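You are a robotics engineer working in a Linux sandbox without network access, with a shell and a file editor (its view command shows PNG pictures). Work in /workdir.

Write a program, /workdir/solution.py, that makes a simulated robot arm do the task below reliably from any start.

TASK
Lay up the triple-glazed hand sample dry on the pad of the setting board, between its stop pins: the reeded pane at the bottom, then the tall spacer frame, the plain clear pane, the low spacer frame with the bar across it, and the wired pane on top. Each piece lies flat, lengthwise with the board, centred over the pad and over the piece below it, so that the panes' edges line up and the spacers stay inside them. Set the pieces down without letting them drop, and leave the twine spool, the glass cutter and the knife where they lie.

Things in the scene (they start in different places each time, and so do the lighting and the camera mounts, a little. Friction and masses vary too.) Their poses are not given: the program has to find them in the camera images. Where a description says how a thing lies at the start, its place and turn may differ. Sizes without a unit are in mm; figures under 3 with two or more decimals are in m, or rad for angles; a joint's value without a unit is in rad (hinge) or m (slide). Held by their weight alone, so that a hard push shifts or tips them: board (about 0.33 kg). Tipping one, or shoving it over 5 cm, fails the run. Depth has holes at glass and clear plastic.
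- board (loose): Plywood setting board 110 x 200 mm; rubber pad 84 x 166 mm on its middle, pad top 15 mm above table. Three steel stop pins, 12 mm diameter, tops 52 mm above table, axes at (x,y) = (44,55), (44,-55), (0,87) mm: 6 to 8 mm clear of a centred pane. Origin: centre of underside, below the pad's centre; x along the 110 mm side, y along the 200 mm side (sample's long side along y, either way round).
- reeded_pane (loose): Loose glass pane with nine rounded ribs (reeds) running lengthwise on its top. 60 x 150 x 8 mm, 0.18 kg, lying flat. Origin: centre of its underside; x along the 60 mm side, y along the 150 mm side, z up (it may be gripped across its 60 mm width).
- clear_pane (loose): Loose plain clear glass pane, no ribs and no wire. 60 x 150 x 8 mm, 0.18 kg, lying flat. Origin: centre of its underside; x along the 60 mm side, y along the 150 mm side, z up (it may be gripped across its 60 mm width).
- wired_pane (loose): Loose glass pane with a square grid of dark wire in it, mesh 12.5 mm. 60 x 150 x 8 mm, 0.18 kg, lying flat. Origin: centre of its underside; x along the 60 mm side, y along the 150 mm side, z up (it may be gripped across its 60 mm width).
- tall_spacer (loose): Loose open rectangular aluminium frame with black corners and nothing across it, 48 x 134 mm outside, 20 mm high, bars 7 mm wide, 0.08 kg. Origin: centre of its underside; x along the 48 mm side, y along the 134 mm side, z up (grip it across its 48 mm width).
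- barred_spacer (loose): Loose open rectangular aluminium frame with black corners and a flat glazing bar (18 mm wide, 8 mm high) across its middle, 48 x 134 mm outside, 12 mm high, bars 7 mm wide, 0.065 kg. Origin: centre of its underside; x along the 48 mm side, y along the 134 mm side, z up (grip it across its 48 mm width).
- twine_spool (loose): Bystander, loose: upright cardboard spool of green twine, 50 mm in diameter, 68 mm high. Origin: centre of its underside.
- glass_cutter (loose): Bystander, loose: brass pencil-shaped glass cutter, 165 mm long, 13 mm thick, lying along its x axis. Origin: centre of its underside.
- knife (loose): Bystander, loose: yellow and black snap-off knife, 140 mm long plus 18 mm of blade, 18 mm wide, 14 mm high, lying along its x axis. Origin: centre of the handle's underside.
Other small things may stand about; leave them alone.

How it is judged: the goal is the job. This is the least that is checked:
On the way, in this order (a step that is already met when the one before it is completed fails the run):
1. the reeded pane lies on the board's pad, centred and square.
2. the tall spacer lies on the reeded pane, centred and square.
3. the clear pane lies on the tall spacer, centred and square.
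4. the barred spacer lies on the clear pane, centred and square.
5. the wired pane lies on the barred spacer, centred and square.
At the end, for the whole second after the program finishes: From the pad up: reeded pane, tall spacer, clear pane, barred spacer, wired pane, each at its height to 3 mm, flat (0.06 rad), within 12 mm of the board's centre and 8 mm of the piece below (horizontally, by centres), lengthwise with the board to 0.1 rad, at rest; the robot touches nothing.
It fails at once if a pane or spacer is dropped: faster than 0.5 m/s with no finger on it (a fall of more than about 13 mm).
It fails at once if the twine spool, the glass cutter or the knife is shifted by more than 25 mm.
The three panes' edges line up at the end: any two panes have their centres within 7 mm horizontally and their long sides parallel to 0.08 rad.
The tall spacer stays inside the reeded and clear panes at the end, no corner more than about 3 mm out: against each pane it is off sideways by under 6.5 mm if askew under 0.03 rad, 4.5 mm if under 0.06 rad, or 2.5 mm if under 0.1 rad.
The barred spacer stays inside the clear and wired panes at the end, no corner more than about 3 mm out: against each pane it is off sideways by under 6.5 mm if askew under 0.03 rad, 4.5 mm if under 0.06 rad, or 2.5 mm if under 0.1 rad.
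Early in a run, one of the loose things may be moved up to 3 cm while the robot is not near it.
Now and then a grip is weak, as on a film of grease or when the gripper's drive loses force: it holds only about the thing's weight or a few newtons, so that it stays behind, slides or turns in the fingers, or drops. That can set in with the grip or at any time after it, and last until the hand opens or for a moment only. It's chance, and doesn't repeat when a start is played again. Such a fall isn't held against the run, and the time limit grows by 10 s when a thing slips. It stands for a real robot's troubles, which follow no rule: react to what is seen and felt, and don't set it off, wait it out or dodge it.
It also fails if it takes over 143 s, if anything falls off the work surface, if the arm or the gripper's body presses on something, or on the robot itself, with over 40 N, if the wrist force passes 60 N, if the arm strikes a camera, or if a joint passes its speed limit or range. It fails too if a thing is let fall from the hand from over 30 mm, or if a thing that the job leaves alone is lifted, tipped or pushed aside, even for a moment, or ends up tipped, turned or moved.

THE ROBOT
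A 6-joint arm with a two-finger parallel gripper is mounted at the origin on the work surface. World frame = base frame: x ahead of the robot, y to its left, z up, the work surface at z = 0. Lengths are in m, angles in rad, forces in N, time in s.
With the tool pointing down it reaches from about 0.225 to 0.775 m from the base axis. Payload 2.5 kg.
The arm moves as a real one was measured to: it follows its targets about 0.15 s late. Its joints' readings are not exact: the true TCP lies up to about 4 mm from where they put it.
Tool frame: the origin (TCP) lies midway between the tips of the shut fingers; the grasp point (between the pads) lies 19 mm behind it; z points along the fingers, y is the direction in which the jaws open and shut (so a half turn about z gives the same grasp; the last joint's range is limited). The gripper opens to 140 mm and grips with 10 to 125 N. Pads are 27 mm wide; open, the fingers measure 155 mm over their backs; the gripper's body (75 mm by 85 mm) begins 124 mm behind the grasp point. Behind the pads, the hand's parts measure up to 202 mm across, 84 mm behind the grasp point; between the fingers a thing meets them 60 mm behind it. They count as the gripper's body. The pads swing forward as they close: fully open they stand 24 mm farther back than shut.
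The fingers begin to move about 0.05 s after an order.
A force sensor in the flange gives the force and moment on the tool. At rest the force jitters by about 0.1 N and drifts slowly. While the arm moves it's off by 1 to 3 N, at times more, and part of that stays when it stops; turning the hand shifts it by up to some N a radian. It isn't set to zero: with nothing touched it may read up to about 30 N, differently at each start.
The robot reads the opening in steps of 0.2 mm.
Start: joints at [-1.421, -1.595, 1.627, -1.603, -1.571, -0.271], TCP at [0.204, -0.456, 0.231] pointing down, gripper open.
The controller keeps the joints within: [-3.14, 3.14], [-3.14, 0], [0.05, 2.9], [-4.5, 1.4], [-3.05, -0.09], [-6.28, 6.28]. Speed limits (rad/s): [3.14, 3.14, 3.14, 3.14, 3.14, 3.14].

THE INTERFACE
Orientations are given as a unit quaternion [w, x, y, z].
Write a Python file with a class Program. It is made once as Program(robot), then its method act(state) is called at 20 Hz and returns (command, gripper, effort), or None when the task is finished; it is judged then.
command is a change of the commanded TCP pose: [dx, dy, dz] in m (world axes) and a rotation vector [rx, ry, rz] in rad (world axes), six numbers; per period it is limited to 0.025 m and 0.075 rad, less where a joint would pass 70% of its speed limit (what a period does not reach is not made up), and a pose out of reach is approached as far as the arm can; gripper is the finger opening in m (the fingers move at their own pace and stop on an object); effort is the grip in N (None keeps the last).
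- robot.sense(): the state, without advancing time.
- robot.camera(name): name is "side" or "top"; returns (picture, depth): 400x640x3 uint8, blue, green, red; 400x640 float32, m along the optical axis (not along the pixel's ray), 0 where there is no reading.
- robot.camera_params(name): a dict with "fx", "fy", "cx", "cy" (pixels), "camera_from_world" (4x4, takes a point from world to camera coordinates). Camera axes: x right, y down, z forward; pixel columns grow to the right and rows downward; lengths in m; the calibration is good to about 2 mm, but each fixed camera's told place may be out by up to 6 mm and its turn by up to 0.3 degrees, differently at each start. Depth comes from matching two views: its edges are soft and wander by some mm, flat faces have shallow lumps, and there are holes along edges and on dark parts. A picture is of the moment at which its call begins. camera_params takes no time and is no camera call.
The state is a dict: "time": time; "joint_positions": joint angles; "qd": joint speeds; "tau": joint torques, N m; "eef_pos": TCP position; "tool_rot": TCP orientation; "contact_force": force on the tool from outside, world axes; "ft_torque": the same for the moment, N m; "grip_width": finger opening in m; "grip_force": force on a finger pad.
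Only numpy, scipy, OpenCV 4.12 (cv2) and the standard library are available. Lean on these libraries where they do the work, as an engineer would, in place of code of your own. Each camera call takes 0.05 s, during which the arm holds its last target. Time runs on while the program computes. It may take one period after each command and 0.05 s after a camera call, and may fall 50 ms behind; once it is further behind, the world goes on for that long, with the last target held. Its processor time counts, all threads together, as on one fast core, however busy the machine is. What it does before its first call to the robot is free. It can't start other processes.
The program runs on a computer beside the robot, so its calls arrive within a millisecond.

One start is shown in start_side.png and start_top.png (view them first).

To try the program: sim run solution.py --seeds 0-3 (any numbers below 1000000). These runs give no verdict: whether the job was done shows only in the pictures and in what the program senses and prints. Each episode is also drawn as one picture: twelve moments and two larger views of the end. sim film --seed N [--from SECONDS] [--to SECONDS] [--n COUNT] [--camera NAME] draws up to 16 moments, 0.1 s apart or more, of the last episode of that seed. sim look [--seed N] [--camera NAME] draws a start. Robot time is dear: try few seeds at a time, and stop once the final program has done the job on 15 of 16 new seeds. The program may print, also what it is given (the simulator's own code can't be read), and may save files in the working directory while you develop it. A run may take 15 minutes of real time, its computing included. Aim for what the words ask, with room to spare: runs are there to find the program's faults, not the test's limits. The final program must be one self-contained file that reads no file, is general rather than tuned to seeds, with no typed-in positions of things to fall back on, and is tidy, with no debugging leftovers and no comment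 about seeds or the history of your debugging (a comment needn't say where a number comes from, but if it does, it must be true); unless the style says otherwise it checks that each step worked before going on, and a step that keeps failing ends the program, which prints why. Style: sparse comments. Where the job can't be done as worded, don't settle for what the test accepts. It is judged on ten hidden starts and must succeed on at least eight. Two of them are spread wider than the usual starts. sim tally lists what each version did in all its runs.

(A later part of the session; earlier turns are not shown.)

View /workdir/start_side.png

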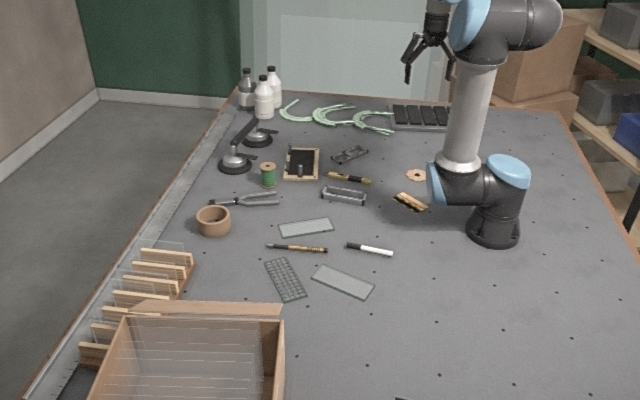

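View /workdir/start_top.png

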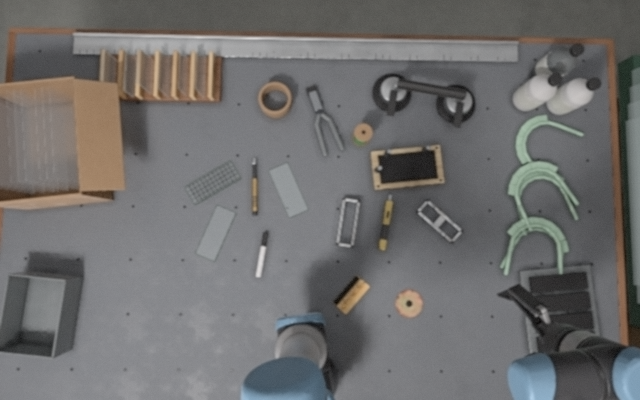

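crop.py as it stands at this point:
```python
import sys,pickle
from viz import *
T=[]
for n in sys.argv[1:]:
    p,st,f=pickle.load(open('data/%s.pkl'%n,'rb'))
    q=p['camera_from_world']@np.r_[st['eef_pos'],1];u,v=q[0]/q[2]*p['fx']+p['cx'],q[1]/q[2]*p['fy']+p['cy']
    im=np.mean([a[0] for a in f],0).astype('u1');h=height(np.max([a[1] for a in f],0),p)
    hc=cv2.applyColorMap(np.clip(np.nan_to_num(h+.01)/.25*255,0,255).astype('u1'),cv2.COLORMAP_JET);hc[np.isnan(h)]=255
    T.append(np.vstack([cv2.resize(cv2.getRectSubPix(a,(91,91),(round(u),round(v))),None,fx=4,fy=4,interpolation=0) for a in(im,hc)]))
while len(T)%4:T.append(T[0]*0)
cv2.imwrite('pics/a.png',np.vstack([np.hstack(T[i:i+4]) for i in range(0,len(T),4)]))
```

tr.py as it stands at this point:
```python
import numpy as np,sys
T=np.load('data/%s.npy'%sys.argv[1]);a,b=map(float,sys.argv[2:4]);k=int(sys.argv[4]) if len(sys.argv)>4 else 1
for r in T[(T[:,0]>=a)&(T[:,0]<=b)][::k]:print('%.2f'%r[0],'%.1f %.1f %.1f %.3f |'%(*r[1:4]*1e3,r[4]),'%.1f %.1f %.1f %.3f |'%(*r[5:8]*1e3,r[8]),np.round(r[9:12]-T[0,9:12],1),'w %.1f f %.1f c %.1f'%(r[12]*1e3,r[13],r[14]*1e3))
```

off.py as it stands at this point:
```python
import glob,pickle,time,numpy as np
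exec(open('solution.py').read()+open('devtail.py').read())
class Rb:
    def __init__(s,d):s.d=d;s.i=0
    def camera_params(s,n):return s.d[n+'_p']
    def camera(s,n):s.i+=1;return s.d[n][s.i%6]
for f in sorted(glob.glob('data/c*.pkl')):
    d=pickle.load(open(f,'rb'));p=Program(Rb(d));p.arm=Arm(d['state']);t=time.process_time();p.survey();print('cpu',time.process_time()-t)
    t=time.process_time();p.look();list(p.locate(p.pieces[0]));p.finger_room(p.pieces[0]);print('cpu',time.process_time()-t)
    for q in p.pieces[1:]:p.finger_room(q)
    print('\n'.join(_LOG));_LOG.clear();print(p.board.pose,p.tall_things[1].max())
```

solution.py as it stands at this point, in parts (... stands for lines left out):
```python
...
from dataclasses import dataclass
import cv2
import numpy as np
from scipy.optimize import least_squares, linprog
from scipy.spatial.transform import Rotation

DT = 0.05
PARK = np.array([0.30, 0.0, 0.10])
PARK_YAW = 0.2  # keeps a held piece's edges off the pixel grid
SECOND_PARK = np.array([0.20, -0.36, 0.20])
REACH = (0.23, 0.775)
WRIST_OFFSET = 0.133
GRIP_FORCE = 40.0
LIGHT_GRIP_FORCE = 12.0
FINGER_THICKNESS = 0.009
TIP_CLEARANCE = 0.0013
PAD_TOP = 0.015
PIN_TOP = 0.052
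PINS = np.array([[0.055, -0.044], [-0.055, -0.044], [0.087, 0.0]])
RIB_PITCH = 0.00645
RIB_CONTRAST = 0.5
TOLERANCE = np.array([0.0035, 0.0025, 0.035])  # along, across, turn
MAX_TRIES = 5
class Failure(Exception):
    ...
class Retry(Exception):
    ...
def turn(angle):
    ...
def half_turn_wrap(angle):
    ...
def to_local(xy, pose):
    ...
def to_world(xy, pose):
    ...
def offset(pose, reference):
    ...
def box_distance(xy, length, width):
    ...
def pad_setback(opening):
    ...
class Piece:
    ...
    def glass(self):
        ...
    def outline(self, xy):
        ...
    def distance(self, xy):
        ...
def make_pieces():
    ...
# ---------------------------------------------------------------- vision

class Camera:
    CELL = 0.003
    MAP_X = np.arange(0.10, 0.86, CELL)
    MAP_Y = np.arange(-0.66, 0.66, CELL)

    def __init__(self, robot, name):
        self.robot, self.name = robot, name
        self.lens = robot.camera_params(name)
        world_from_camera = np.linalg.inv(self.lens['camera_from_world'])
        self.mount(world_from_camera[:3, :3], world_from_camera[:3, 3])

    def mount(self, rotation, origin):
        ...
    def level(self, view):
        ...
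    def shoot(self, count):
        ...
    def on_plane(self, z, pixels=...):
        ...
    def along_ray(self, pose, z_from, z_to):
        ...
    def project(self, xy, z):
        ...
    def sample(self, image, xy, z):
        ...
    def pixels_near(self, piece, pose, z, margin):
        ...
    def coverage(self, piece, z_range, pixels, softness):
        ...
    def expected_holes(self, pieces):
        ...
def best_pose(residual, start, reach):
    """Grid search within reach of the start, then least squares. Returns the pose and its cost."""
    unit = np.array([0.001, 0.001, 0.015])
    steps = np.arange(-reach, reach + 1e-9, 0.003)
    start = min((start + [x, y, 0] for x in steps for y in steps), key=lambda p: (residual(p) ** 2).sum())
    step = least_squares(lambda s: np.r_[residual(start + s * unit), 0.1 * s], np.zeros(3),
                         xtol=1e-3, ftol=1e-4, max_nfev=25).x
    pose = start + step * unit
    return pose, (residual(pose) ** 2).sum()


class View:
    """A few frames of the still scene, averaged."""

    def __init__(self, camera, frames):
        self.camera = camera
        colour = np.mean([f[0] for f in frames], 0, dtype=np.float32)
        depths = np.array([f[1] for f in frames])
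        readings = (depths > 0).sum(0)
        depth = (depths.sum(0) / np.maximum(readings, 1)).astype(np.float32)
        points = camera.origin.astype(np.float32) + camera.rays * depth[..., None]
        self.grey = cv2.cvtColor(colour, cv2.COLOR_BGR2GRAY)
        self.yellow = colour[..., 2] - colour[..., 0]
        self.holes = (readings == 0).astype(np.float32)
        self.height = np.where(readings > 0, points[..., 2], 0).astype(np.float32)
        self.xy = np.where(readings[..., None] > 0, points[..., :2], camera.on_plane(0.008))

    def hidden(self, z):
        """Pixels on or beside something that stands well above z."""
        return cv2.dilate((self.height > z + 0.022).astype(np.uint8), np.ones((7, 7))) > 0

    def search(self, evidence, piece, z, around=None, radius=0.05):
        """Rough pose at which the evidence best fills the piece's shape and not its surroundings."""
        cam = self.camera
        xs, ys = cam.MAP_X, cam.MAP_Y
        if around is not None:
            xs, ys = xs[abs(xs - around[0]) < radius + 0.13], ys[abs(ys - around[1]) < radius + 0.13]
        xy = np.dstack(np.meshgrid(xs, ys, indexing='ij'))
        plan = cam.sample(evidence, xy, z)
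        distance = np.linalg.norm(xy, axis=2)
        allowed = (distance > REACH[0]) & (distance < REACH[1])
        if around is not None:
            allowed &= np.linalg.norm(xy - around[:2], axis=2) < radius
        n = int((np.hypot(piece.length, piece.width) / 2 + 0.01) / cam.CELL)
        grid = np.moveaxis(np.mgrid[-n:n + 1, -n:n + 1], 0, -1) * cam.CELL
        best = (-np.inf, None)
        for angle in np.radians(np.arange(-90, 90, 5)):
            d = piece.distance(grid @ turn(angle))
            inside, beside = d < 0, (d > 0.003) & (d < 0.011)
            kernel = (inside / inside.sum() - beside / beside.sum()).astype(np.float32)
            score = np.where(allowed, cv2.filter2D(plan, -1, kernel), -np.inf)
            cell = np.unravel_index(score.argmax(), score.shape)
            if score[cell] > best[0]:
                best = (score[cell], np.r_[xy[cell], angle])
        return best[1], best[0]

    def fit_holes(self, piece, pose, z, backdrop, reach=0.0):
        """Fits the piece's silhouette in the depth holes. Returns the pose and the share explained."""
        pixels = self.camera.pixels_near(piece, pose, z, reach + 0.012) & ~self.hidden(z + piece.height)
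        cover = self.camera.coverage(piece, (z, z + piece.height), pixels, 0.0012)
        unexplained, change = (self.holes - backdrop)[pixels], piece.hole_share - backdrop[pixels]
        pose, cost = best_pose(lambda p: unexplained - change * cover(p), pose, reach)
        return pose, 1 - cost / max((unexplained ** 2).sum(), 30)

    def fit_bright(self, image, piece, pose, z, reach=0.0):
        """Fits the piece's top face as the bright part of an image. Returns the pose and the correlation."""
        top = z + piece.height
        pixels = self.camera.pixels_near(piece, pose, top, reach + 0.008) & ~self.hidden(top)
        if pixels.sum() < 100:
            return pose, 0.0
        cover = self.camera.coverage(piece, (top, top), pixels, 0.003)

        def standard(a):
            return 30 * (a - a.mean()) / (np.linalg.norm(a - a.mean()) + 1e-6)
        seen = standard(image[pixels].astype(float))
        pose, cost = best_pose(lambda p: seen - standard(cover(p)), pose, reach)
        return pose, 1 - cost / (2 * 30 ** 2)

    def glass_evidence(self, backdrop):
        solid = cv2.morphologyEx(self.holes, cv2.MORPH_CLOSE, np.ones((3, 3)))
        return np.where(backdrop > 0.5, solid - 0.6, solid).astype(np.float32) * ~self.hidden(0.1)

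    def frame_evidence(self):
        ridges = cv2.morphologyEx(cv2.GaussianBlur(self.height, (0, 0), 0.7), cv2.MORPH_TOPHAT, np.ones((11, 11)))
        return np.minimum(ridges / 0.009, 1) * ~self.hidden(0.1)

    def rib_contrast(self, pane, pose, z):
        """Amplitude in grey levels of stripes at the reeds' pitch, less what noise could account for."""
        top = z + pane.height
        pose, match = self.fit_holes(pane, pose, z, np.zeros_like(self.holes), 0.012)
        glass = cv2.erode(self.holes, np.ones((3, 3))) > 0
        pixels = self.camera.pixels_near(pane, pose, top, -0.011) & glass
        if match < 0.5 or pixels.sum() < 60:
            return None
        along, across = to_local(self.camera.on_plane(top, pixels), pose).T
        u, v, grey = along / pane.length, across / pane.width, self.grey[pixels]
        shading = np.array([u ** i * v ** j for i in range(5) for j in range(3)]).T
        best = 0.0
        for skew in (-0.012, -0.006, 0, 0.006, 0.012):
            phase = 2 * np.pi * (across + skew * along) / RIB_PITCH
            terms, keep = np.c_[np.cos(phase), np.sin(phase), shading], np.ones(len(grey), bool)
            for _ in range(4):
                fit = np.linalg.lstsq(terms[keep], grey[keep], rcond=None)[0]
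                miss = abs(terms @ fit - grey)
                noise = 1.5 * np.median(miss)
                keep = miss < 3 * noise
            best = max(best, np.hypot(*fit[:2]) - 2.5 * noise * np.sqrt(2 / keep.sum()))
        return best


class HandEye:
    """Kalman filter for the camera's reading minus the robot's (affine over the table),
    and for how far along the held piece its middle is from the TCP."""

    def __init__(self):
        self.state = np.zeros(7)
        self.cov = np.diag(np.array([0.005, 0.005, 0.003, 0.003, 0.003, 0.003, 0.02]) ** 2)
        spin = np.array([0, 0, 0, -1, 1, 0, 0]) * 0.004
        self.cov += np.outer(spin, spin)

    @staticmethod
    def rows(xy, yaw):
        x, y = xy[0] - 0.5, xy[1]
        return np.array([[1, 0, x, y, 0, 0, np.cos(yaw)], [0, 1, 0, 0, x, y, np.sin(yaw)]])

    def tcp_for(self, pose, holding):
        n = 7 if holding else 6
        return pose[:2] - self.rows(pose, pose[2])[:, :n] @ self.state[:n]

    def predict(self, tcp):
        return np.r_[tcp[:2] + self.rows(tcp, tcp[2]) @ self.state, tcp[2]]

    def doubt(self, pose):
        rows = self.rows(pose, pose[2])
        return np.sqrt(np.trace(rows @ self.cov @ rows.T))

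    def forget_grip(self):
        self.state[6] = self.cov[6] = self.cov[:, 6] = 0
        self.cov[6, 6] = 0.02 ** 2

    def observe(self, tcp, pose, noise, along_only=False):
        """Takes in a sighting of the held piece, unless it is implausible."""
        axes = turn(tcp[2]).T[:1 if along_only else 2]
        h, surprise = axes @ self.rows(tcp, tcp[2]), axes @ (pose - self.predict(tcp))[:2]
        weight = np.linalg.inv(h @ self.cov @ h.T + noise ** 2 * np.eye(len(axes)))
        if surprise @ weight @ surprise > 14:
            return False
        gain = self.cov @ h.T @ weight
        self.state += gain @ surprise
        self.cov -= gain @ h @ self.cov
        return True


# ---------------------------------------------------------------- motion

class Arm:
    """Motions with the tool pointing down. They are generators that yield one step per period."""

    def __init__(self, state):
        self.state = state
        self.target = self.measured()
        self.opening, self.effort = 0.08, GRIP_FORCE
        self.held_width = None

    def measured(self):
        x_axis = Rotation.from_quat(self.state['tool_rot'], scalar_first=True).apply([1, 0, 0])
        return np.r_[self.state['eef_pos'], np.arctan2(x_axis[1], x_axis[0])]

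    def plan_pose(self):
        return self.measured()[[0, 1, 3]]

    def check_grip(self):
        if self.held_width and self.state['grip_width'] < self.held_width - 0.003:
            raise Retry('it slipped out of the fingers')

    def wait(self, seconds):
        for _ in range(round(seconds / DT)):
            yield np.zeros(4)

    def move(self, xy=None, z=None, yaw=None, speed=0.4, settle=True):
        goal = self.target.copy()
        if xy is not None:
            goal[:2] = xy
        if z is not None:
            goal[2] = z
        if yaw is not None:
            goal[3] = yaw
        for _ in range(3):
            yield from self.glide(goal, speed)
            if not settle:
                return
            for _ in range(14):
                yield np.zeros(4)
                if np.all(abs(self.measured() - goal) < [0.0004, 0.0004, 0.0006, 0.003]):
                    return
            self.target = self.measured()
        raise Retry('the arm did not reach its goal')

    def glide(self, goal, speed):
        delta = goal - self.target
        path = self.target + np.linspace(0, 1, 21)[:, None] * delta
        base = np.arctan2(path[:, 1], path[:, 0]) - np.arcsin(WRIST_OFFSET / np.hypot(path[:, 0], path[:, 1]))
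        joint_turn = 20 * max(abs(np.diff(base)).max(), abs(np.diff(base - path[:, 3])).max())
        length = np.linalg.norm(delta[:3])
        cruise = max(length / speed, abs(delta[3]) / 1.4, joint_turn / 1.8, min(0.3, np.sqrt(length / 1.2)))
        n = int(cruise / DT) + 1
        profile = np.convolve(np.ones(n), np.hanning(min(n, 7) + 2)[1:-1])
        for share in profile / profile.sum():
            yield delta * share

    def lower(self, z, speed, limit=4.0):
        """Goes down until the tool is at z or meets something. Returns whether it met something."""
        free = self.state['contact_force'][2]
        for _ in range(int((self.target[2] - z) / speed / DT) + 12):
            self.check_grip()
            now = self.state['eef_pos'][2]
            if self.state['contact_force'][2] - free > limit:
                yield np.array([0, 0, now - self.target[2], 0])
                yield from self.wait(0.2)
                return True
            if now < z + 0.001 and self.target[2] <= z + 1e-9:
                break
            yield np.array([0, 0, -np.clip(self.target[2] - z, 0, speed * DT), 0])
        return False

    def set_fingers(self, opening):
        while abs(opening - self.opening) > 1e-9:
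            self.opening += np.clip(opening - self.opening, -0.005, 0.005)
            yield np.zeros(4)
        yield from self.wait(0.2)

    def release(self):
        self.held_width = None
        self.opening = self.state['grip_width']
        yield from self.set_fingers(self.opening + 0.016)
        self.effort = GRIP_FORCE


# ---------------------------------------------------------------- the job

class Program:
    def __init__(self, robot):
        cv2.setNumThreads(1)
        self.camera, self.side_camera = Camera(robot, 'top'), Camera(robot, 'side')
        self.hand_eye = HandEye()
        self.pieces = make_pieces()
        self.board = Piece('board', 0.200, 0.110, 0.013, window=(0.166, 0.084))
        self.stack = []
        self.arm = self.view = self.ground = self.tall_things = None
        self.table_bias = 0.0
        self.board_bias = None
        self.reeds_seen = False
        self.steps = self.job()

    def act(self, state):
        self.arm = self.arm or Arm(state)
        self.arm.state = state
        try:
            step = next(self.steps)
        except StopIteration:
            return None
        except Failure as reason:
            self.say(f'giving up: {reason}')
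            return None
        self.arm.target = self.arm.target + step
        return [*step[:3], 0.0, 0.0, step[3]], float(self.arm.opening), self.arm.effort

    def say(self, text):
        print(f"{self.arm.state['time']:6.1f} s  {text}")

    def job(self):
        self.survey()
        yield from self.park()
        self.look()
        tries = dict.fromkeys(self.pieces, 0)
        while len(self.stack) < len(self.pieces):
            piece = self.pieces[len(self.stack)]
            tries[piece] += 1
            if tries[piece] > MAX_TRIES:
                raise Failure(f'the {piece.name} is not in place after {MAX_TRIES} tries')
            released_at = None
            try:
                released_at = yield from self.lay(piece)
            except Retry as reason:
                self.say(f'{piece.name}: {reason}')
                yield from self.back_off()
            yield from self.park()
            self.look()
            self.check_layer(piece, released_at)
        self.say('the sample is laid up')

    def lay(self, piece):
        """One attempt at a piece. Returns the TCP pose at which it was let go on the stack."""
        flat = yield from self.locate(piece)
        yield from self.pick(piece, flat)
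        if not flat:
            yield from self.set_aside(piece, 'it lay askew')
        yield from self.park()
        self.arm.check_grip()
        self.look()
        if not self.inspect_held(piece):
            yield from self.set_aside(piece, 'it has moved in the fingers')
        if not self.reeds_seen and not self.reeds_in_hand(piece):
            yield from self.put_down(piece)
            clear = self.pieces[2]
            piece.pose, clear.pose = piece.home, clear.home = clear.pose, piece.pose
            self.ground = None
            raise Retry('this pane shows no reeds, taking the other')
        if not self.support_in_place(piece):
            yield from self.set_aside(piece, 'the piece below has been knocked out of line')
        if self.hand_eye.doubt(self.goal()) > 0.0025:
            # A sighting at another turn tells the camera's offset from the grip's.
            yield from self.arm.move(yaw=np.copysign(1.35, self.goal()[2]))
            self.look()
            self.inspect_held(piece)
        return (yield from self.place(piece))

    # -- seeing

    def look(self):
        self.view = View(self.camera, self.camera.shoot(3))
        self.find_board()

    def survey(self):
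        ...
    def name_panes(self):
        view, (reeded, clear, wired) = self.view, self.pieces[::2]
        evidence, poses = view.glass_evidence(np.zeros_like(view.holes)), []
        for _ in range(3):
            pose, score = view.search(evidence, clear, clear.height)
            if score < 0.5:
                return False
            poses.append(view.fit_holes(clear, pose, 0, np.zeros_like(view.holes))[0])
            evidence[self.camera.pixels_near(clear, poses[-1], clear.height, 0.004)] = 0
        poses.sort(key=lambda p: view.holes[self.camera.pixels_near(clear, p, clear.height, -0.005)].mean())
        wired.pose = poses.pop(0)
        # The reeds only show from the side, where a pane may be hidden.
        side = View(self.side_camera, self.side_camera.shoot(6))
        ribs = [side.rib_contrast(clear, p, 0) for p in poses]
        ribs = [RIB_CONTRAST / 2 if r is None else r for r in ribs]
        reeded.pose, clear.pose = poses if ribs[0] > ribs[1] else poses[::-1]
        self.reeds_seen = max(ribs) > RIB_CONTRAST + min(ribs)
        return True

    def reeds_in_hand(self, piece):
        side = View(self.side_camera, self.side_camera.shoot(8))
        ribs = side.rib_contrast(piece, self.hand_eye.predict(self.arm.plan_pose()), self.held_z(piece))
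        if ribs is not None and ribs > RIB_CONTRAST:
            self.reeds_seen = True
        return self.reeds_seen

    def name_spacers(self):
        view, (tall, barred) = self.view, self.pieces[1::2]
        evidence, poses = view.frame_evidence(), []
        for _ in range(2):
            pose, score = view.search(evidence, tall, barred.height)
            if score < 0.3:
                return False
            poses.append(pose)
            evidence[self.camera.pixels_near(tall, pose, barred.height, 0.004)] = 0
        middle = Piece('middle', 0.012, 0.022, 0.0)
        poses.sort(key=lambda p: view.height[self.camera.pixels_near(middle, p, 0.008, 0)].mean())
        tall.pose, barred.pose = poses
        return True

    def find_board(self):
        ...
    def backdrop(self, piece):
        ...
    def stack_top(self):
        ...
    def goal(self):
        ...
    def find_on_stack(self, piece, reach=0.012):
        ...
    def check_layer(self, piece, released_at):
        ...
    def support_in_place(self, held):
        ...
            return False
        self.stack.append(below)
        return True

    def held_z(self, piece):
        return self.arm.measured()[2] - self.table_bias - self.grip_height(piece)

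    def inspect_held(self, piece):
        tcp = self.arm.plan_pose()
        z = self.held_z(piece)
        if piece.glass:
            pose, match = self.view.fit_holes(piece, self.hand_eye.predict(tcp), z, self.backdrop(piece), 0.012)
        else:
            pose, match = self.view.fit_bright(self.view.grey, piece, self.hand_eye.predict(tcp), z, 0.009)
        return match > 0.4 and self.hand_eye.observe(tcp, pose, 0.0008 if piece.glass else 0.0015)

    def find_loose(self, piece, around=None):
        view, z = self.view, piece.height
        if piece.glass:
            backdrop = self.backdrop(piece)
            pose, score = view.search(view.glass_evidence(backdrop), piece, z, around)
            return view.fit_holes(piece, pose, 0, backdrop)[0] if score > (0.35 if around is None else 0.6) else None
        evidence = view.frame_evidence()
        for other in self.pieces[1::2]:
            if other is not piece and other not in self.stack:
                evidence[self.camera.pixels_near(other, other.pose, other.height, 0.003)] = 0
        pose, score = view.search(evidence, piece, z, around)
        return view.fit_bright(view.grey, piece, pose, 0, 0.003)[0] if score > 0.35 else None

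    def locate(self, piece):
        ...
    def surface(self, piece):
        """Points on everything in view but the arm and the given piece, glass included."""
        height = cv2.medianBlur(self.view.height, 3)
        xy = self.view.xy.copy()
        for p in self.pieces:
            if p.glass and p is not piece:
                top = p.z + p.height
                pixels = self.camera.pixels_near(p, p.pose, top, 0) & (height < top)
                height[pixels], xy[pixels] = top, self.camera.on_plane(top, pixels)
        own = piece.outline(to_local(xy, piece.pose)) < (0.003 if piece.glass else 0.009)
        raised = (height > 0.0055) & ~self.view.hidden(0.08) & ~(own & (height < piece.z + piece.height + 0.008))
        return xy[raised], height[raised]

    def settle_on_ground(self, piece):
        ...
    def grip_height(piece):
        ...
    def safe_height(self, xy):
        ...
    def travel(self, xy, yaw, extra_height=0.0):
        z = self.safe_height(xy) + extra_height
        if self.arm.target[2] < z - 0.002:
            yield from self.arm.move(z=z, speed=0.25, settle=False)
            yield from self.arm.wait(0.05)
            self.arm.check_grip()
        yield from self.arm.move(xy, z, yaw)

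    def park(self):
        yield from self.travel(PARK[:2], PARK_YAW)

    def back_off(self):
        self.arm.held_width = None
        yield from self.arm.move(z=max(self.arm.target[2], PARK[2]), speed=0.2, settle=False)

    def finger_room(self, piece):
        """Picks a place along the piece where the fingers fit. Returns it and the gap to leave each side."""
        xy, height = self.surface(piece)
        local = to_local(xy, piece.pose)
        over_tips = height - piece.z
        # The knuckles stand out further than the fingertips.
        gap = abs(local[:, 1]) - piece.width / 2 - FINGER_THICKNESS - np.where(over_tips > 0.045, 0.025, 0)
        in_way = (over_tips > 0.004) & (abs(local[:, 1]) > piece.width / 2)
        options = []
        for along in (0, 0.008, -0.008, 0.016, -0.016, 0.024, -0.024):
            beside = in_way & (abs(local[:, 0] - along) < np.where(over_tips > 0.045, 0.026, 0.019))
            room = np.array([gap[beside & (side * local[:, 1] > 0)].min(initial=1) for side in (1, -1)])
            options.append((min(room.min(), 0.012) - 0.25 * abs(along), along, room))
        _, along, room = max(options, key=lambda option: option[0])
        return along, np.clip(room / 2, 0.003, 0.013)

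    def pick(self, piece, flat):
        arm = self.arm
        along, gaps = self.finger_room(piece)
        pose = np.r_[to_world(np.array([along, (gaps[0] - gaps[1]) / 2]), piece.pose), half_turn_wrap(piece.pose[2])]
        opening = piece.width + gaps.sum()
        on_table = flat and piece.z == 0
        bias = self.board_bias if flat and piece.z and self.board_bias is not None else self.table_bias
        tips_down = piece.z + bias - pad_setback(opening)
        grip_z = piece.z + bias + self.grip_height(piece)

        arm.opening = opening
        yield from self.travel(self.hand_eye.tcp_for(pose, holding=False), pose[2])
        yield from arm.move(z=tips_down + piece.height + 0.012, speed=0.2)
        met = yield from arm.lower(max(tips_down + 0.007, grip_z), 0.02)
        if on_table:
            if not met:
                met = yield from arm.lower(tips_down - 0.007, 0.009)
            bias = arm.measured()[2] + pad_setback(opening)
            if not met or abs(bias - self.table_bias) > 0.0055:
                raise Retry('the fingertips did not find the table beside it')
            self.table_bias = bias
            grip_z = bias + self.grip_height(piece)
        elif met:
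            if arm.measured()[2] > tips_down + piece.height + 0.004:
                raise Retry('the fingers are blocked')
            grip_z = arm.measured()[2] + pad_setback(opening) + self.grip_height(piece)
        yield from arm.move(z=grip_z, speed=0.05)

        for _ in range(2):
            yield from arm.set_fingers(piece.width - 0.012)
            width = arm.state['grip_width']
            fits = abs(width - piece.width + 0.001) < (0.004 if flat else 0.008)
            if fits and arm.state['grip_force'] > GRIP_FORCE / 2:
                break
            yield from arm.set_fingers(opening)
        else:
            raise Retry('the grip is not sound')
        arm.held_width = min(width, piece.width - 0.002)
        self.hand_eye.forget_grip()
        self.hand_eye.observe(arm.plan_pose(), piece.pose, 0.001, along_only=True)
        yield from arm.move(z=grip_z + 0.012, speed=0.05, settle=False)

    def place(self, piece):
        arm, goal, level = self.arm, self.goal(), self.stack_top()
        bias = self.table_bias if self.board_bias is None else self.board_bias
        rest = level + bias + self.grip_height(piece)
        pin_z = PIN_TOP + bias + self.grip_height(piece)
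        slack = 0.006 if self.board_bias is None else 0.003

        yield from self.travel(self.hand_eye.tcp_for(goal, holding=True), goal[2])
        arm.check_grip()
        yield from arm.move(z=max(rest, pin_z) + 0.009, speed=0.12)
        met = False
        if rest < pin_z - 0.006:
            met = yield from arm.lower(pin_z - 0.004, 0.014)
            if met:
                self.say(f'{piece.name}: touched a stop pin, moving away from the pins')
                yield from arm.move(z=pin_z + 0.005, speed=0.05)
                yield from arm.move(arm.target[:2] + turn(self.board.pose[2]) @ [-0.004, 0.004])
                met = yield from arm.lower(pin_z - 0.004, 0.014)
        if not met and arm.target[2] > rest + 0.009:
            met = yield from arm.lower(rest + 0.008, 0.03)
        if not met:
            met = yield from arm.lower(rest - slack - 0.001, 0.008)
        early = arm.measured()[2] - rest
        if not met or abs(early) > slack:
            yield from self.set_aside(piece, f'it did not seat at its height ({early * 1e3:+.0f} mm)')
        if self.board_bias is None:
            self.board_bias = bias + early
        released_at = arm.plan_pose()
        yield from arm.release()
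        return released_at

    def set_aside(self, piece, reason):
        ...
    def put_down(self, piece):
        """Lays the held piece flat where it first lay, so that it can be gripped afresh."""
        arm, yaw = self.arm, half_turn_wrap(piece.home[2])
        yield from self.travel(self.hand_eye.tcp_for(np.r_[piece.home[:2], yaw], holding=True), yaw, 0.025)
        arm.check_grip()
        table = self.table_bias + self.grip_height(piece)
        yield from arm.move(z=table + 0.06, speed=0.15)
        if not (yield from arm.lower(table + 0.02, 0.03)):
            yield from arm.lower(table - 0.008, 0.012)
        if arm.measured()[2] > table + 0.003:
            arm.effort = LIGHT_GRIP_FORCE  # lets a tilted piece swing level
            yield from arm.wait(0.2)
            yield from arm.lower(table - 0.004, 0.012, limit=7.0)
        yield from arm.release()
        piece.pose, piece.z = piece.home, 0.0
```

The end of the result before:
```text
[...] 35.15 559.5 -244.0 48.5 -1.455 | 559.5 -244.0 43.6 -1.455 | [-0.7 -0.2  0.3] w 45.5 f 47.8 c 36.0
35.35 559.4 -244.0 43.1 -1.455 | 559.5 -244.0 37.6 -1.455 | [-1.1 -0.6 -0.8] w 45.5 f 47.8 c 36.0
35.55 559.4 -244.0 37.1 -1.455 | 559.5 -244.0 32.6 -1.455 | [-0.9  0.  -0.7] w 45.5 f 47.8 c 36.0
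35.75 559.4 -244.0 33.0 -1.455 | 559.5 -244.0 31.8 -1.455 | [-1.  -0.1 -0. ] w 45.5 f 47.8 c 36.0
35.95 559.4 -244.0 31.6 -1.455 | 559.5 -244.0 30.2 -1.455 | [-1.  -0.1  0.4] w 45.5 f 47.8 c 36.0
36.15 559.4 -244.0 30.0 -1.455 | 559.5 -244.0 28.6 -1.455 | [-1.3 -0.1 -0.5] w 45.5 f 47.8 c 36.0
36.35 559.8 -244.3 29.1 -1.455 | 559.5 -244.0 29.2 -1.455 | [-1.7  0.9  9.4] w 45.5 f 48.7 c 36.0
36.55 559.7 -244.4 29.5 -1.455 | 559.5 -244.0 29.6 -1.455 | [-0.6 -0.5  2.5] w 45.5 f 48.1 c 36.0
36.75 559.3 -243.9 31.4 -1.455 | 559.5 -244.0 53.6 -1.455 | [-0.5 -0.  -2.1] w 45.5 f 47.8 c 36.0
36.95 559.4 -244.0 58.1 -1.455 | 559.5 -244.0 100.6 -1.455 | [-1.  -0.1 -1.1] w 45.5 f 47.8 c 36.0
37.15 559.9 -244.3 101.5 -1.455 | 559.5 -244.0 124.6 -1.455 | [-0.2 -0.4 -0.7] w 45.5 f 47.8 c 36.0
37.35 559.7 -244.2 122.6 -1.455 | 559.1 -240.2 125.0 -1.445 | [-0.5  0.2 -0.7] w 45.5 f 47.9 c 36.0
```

```bash
cd /workdir; python3 crop.py 006070_{10,12,17} 004049_10 006070_{06,08,15,07}
```

View /workdir/pics/a.png

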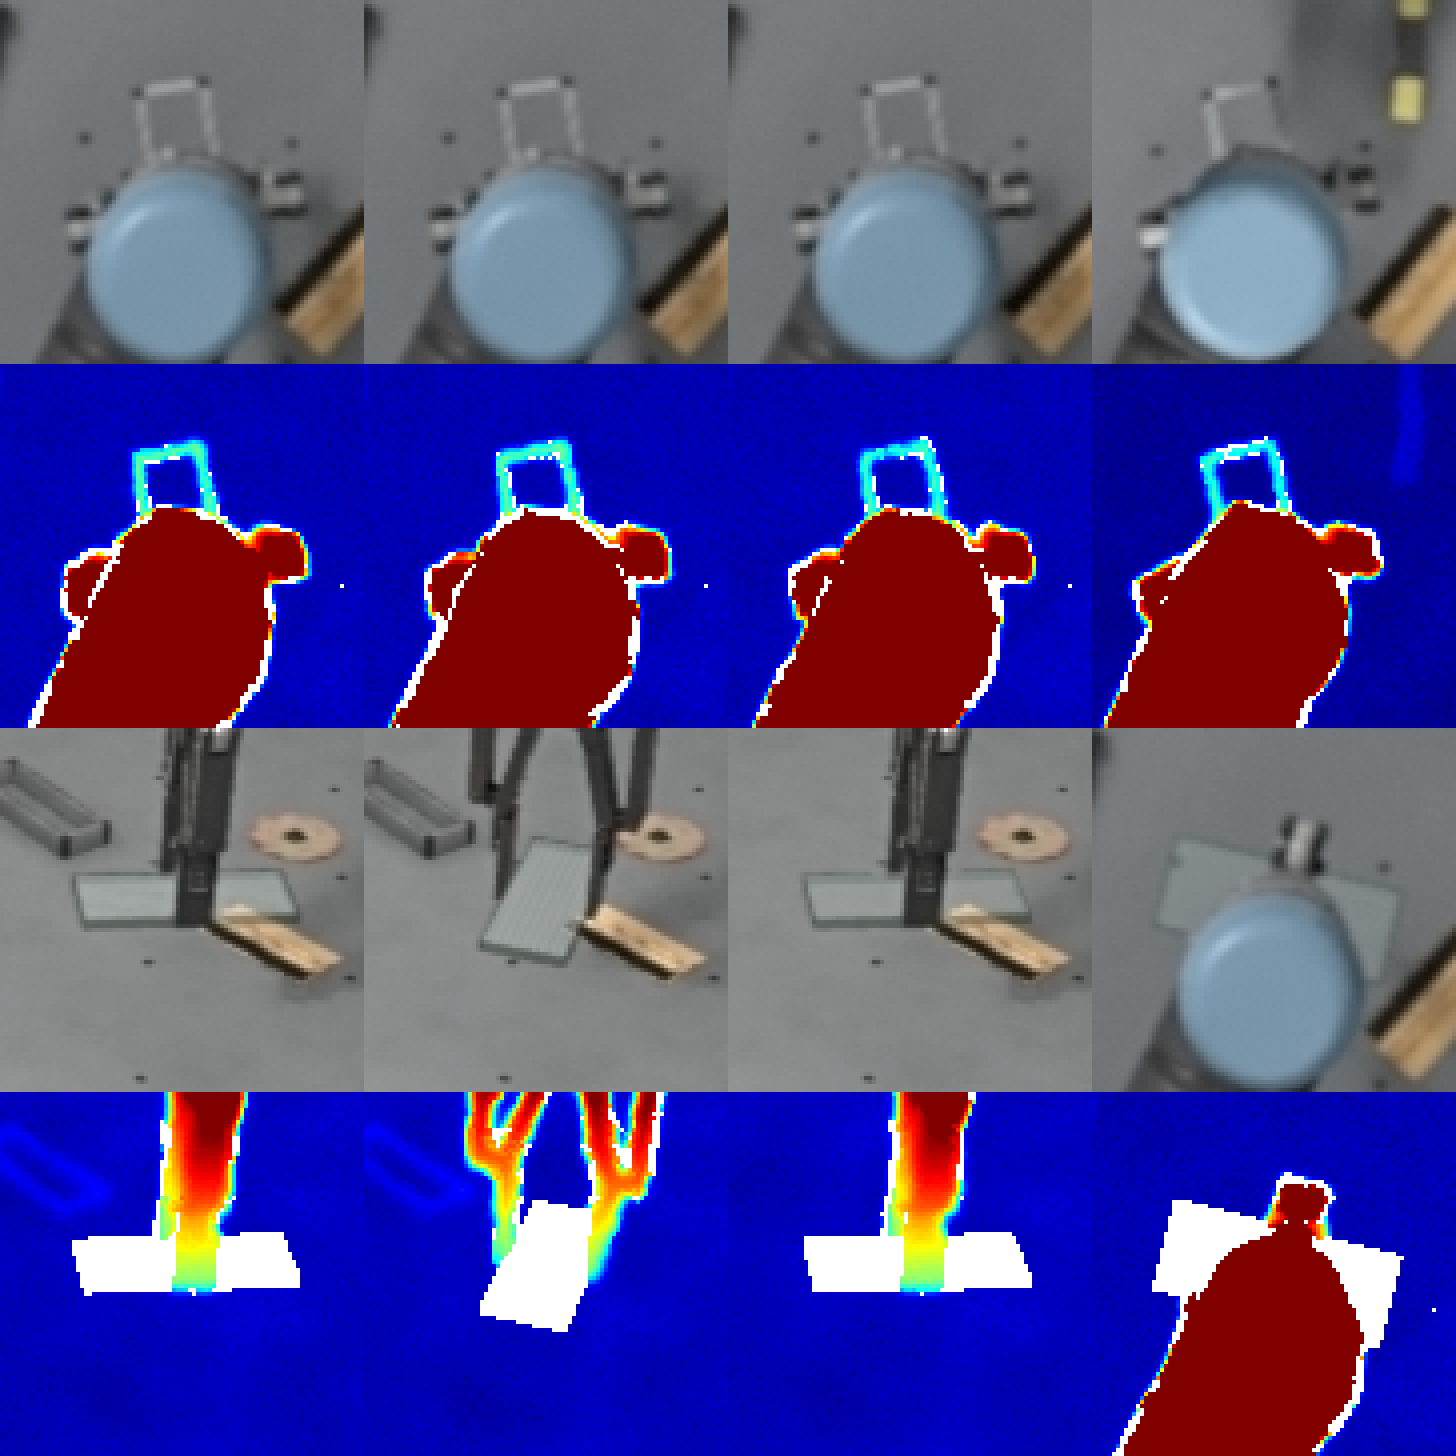

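```bash
cd /workdir; python3 - <<'E'
s=open('solution.py').read()
def rep(a,b):
    global s
    assert s.count(a)==1,a
    s=s.replace(a,b)
def cut(a,b,new):
    global s
    i=s.index(a);j=s.index(b,i);s=s[:i]+new+s[j:]
rep("PARK_YAW = 0.2  # keeps a held piece's edges off the pixel grid\n","SHOW_YAW = 1.35  # both cameras see a held pane well, and its edges cross the pixel grid\n")
rep("""    def park(self):
        yield from self.travel(PARK[:2], PARK_YAW)""","""    def park(self, yaw=0.0):
        yield from self.travel(PARK[:2], yaw)""")
cut("    def lay(self","    # -- seeing",'''    def lay(self, piece, first_try):
        """One attempt at a piece. Returns the TCP pose at which it was let go on the stack."""
        flat = yield from self.locate(piece)
        yield from self.pick(piece, flat)
        if not flat:
            yield from self.set_aside(piece, 'it lay askew')
        if piece.glass or not first_try:
            yield from self.show(piece, np.copysign(SHOW_YAW, self.goal()[2]))
            if not self.stack and not self.shows_reeds(piece):
                yield from self.put_down(piece)
                clear = self.pieces[2]
                piece.pose, clear.pose = piece.home, clear.home = clear.pose, piece.pose
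                self.ground = None
                raise Retry('this pane shows no reeds, taking the other')
            if not self.support_in_place(piece):
                yield from self.set_aside(piece, 'the piece below has been knocked out of line')
            if piece.glass and self.hand_eye.doubt(self.goal()) > 0.003:
                # A sighting at another turn tells the camera's offset from the grip's.
                yield from self.show(piece, np.copysign(0.3, self.goal()[2]))
        return (yield from self.place(piece))

    def show(self, piece, yaw):
        """Looks at the scene with the piece in hand, and measures how a pane sits in the fingers."""
        yield from self.park(yaw)
        self.arm.check_grip()
        self.look()
        if piece.glass:
            tcp = self.arm.plan_pose()
            pose, match = self.view.fit_holes(piece, self.hand_eye.predict(tcp), self.held_z(piece),
                                              self.backdrop(piece), 0.012)
            if match < 0.4 or not self.hand_eye.observe(tcp, pose, 0.0008):
                yield from self.set_aside(piece, 'it has moved in the fingers')
            self.twist = np.clip(pose[2] - tcp[2], -0.05, 0.05)

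''')
cut("    def inspect_held","    def find_loose","")
rep("self.lay(piece)","self.lay(piece, tries[piece] == 1)")
cut("    def reeds_in_hand","    def name_spacers",'''    def shows_reeds(self, pane):
        """Checks the held pane for reeds. If neither pane shows enough, the one that shows more wins."""
        if self.ribs_wanted < 0:
            return True
        side = View(self.side_camera, self.side_camera.shoot(6))
        ribs = side.rib_contrast(pane, self.hand_eye.predict(self.arm.plan_pose()), self.held_z(pane))
        reeded = ribs is None or ribs > self.ribs_wanted
        self.ribs_wanted = -1 if reeded or self.swapped else ribs
        self.swapped = True
        return reeded

''')
rep("        self.swapped = True\n","        self.swapped |= not reeded\n")
rep("        self.reeds_seen = max(ribs) > RIB_CONTRAST + min(ribs)\n","        self.ribs_wanted = RIB_CONTRAST * (0.6 if max(ribs) > RIB_CONTRAST + min(ribs) else 1.2)\n")
rep("        self.reeds_seen = False\n","        self.ribs_wanted, self.swapped = RIB_CONTRAST, False\n        self.twist = 0.0\n")
rep("        self.hand_eye.forget_grip()\n","        self.twist = 0.0\n        self.hand_eye.forget_grip()\n")
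rep("holding=True), goal[2])","holding=True), goal[2] - self.twist)")
rep("""        if not met or abs(early) > slack:
            yield from self.set_aside(piece, f'it did not seat at its height ({early * 1e3:+.0f} mm)')
        if self.board_bias is None:
            self.board_bias = bias + early
""","""        on_pin = early > slack and abs(arm.measured()[2] - pin_z) < 0.0025
        if not met or on_pin or not -slack < early < 0.012:
            yield from self.set_aside(piece, f'it did not seat at its height ({early * 1e3:+.0f} mm)')
        if early > slack:
            self.say(f'{piece.name}: it touched {early * 1e3:.0f} mm early, letting it settle')
            yield from arm.let_settle(rest - slack)
        elif self.board_bias is None:
            self.board_bias = bias + early
""")
rep("""            arm.effort = LIGHT_GRIP_FORCE  # lets a tilted piece swing level
            yield from arm.wait(0.2)
            yield from arm.lower(table - 0.004, 0.012, limit=7.0)
""","""            yield from arm.let_settle(table - 0.004)
""")
rep("""    def set_fingers(self""","""    def let_settle(self, z):
        \"\"\"Presses on gently with a light grip, so that a tilted piece swings level.\"\"\"
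        self.effort = LIGHT_GRIP_FORCE
        yield from self.wait(0.2)
        yield from self.lower(z, 0.01, limit=6.0)

    def set_fingers(self""")
rep("(0.003 if piece.glass else 0.009)","(0.003 if piece.glass else 0.012)")
rep("""            room = np.array([gap[beside & (side * local[:, 1] > 0)].min(initial=1) for side in (1, -1)])
""","""            # The two nearest points on each side are passed over as depth noise.
            room = np.array([np.sort(np.r_[gap[beside & (side * local[:, 1] > 0)], 1, 1, 1])[2] for side in (1, -1)])
""")
open('solution.py','w').write(s)
d=open('devtail.py').read()
i=d.index("    def inspect_held");j=d.index("    def __init__",i)
d=d[:i]+'''    def support_in_place(s,p):
        if _HAND and p.name=='clear pane':
            View(s.side_camera,s.side_camera.shoot(6)).rib_contrast(p,s.hand_eye.predict(s.arm.plan_pose()),s.held_z(p))
        return super().support_in_place(p)
'''+d[j:]
open('devtail.py','w').write(d)
E
python3 off.py | grep ROOM | sort | uniq -c; python3 tr.py 004049 42.5 44.6 2; rm data/0*_*.pkl
cat > go.sh <<'E'
cd /workdir; cat solution.py devtail.py > dev.py; sim run dev.py --seeds $1 | tee last.txt | grep -v "drawn\|printed"
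for k in $(grep -o "key [0-9]*" last.txt | cut -c5-); do echo "$k: $(grep -o 'RIB .\{1,4\}' data/$k.log | cut -c5- | xargs)"; grep ROOM data/$k.log | grep -v "(0, array(\[0.013, 0.013"; done
E
bash go.sh 2,4-7
```

```text
      1    0.0 ROOM (0, array([0.00786621, 0.013     ])) bias 0.0 None
     19    0.0 ROOM (0, array([0.013, 0.013])) bias 0.0 None
42.50 500.5 337.5 14.8 0.017 | 500.5 337.6 12.6 0.017 | [ 1.7  4.4 -0.9] w 45.5 f 47.8 c 36.0
42.60 500.5 337.5 13.5 0.017 | 500.5 337.6 11.4 0.017 | [ 1.2  4.5 -0.6] w 45.5 f 47.8 c 36.0
42.70 500.5 337.6 12.4 0.017 | 500.5 337.6 10.2 0.017 | [ 1.6  4.4 -1.2] w 45.5 f 47.8 c 36.0
42.80 500.5 337.6 11.2 0.016 | 500.5 337.6 9.0 0.017 | [ 1.5  2.8 -1.2] w 45.5 f 47.8 c 36.0
42.90 500.5 337.6 10.0 0.017 | 500.5 337.6 7.8 0.017 | [ 0.9  4.1 -0.9] w 45.5 f 47.8 c 36.0
43.00 500.4 337.5 8.8 0.017 | 500.5 337.6 6.6 0.017 | [ 1.5  4.  -0.3] w 45.5 f 47.8 c 36.0
43.10 500.5 337.6 7.6 0.017 | 500.5 337.6 5.4 0.017 | [ 1.   4.4 -0.4] w 45.5 f 47.8 c 36.0
43.20 500.6 337.6 6.5 0.017 | 500.5 337.6 4.2 0.017 | [0.8 4.8 2.9] w 45.5 f 48.1 c 36.0
43.30 501.0 337.7 5.9 0.017 | 500.5 337.6 6.1 0.017 | [-1.9  4.  14.1] w 45.5 f 49.1 c 36.0
43.40 501.0 337.7 6.2 0.017 | 500.5 337.6 6.1 0.017 | [1.8 4.5 3.9] w 45.5 f 48.2 c 36.0
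43.50 501.0 337.7 6.3 0.016 | 500.5 337.6 6.1 0.017 | [2.9 4.5 2.6] w 45.5 f 48.1 c 36.0
43.60 500.9 337.7 6.4 0.017 | 500.5 337.6 6.1 0.017 | [2.8 4.5 2.1] w 45.5 f 48.1 c 36.0
43.70 500.9 337.7 6.4 0.016 | 500.5 337.6 5.5 0.017 | [2.9 4.5 2. ] w 45.5 f 48.1 c 36.0
43.80 500.9 337.7 6.3 0.016 | 500.5 337.6 4.3 0.017 | [2.1 4.2 3.4] w 45.5 f 48.2 c 36.0
43.90 501.1 337.8 5.9 0.017 | 500.5 337.6 5.9 0.017 | [-1.3  2.6 15. ] w 45.5 f 49.2 c 36.0
44.00 501.3 337.9 6.0 0.017 | 500.5 337.6 5.9 0.017 | [ 0.4  3.4 10.3] w 45.5 f 48.7 c 36.0
44.10 501.1 337.7 6.2 0.017 | 500.5 337.6 5.9 0.017 | [2.5 3.8 4. ] w 45.5 f 48.2 c 36.0
44.20 501.0 337.7 6.3 0.017 | 500.5 337.6 5.9 0.017 | [2.7 4.2 3.6] w 45.5 f 48.2 c 55.5
44.30 500.5 337.6 6.0 0.017 | 500.5 337.6 5.9 0.017 | [ 1.9  4.3 -0.7] w 55.2 f 0.0 c 61.5
44.40 500.5 337.6 6.0 0.017 | 500.5 337.6 5.9 0.017 | [ 1.9  4.3 -0.4] w 61.5 f 0.0 c 61.5
44.50 500.5 337.6 5.9 0.017 | 500.5 337.6 5.9 0.017 | [ 2.   4.3 -0.6] w 61.5 f 0.0 c 61.5
44.60 500.5 337.6 5.9 0.017 | 500.5 337.6 7.8 0.017 | [ 2.   4.4 -0.7] w 61.5 f 0.0 c 61.5
seed 2: ran (81.08 s, 1.18 s of it while the program computed)
  peaks (forces smoothed over 0.04 s; joint_speed as a share of its limit): {'wrist_N': 15.14, 'joint_speed': 0.55}
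      20.6 s  reeded pane in place: -0.1 mm along, +0.8 mm across, -0.001 rad
      36.4 s  tall spacer in place: +1.2 mm along, +0.0 mm across, -0.011 rad
      52.0 s  clear pane in place: -0.0 mm along, -0.1 mm across, -0.000 rad
      65.1 s  barred spacer in place: -0.7 mm along, -0.0 mm across, -0.007 rad
      79.6 s  wired pane in place: -0.0 mm along, -0.3 mm across, -0.006 rad
      79.6 s  the sample is laid up
    key 027063 bias 0.0003245774198464991 0.0010218714410331394
seed 4: ran (84.74 s, 1.19 s of it while the program computed)
  peaks (forces smoothed over 0.04 s; joint_speed as a share of its limit): {'wrist_N': 13.38, 'joint_speed': 0.56}
      20.7 s  reeded pane in place: +2.5 mm along, +0.8 mm across, -0.001 rad
      36.6 s  tall spacer in place: +1.8 mm along, +0.1 mm across, +0.006 rad
      53.2 s  clear pane in place: +0.5 mm along, +0.1 mm across, +0.001 rad
      68.0 s  barred spacer in place: +1.7 mm along, +0.2 mm across, -0.007 rad
      83.3 s  wired pane in place: -0.3 mm along, +0.3 mm across, +0.009 rad
      83.3 s  the sample is laid up
    key 007110 bias 0.0004227043740958527 0.0010145207453008138
seed 5: ran (80.68 s, 1.23 s of it while the program computed)
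  peaks (forces smoothed over 0.04 s; joint_speed as a share of its limit): {'wrist_N': 17.82, 'joint_speed': 0.55}
      19.9 s  reeded pane in place: -0.5 mm along, +0.7 mm across, +0.005 rad
      36.3 s  tall spacer in place: -3.2 mm along, +0.1 mm across, -0.022 rad
      51.3 s  clear pane in place: -0.1 mm along, -0.1 mm across, +0.006 rad
      64.8 s  barred spacer in place: +0.0 mm along, -0.1 mm across, -0.014 rad
      79.2 s  wired pane in place: -0.2 mm along, -0.4 mm across, +0.004 rad
      79.2 s  the sample is laid up
    key 009349 bias 0.00039773510575128075 0.0009925385925834296
seed 6: ran (83.69 s, 1.04 s of it while the program computed)
  peaks (forces smoothed over 0.04 s; joint_speed as a share of its limit): {'wrist_N': 20.53, 'joint_speed': 0.56}
      20.7 s  reeded pane in place: +1.9 mm along, +0.1 mm across, -0.001 rad
      36.8 s  tall spacer in place: +2.5 mm along, -0.1 mm across, -0.010 rad
      52.2 s  clear pane in place: +1.2 mm along, -0.1 mm across, +0.004 rad
      67.0 s  barred spacer in place: -0.4 mm along, -0.2 mm across, -0.011 rad
      82.2 s  wired pane in place: +0.5 mm along, +0.1 mm across, -0.002 rad
      82.2 s  the sample is laid up
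    key 029580 bias 0.00027461484699335854 0.0008377493321624543
seed 7: ran (81.83 s, 1.32 s of it while the program computed)
  peaks (forces smoothed over 0.04 s; joint_speed as a share of its limit): {'wrist_N': 17.49, 'joint_speed': 0.53}
      20.8 s  reeded pane in place: -1.5 mm along, +0.8 mm across, +0.002 rad
      36.3 s  tall spacer in place: -3.1 mm along, +0.3 mm across, -0.004 rad
      52.0 s  clear pane in place: -0.2 mm along, +0.1 mm across, -0.001 rad
      65.8 s  barred spacer in place: +0.3 mm along, +0.0 mm across, +0.017 rad
      80.4 s  wired pane in place: +0.3 mm along, -0.4 mm across, +0.004 rad
      80.4 s  the sample is laid up
    key 011559 bias 0.00032494998935551044 0.000829987865037159
5 run
027063: 2.52 0.0 2.12 0.0
007110: 0.0 1.79 2.58 0.0
009349: 0.28 0.0 2.37 0.0
029580: 1.22 0.00 2.01 0.0
011559: 0.28 0.0 2.19 0.0
```

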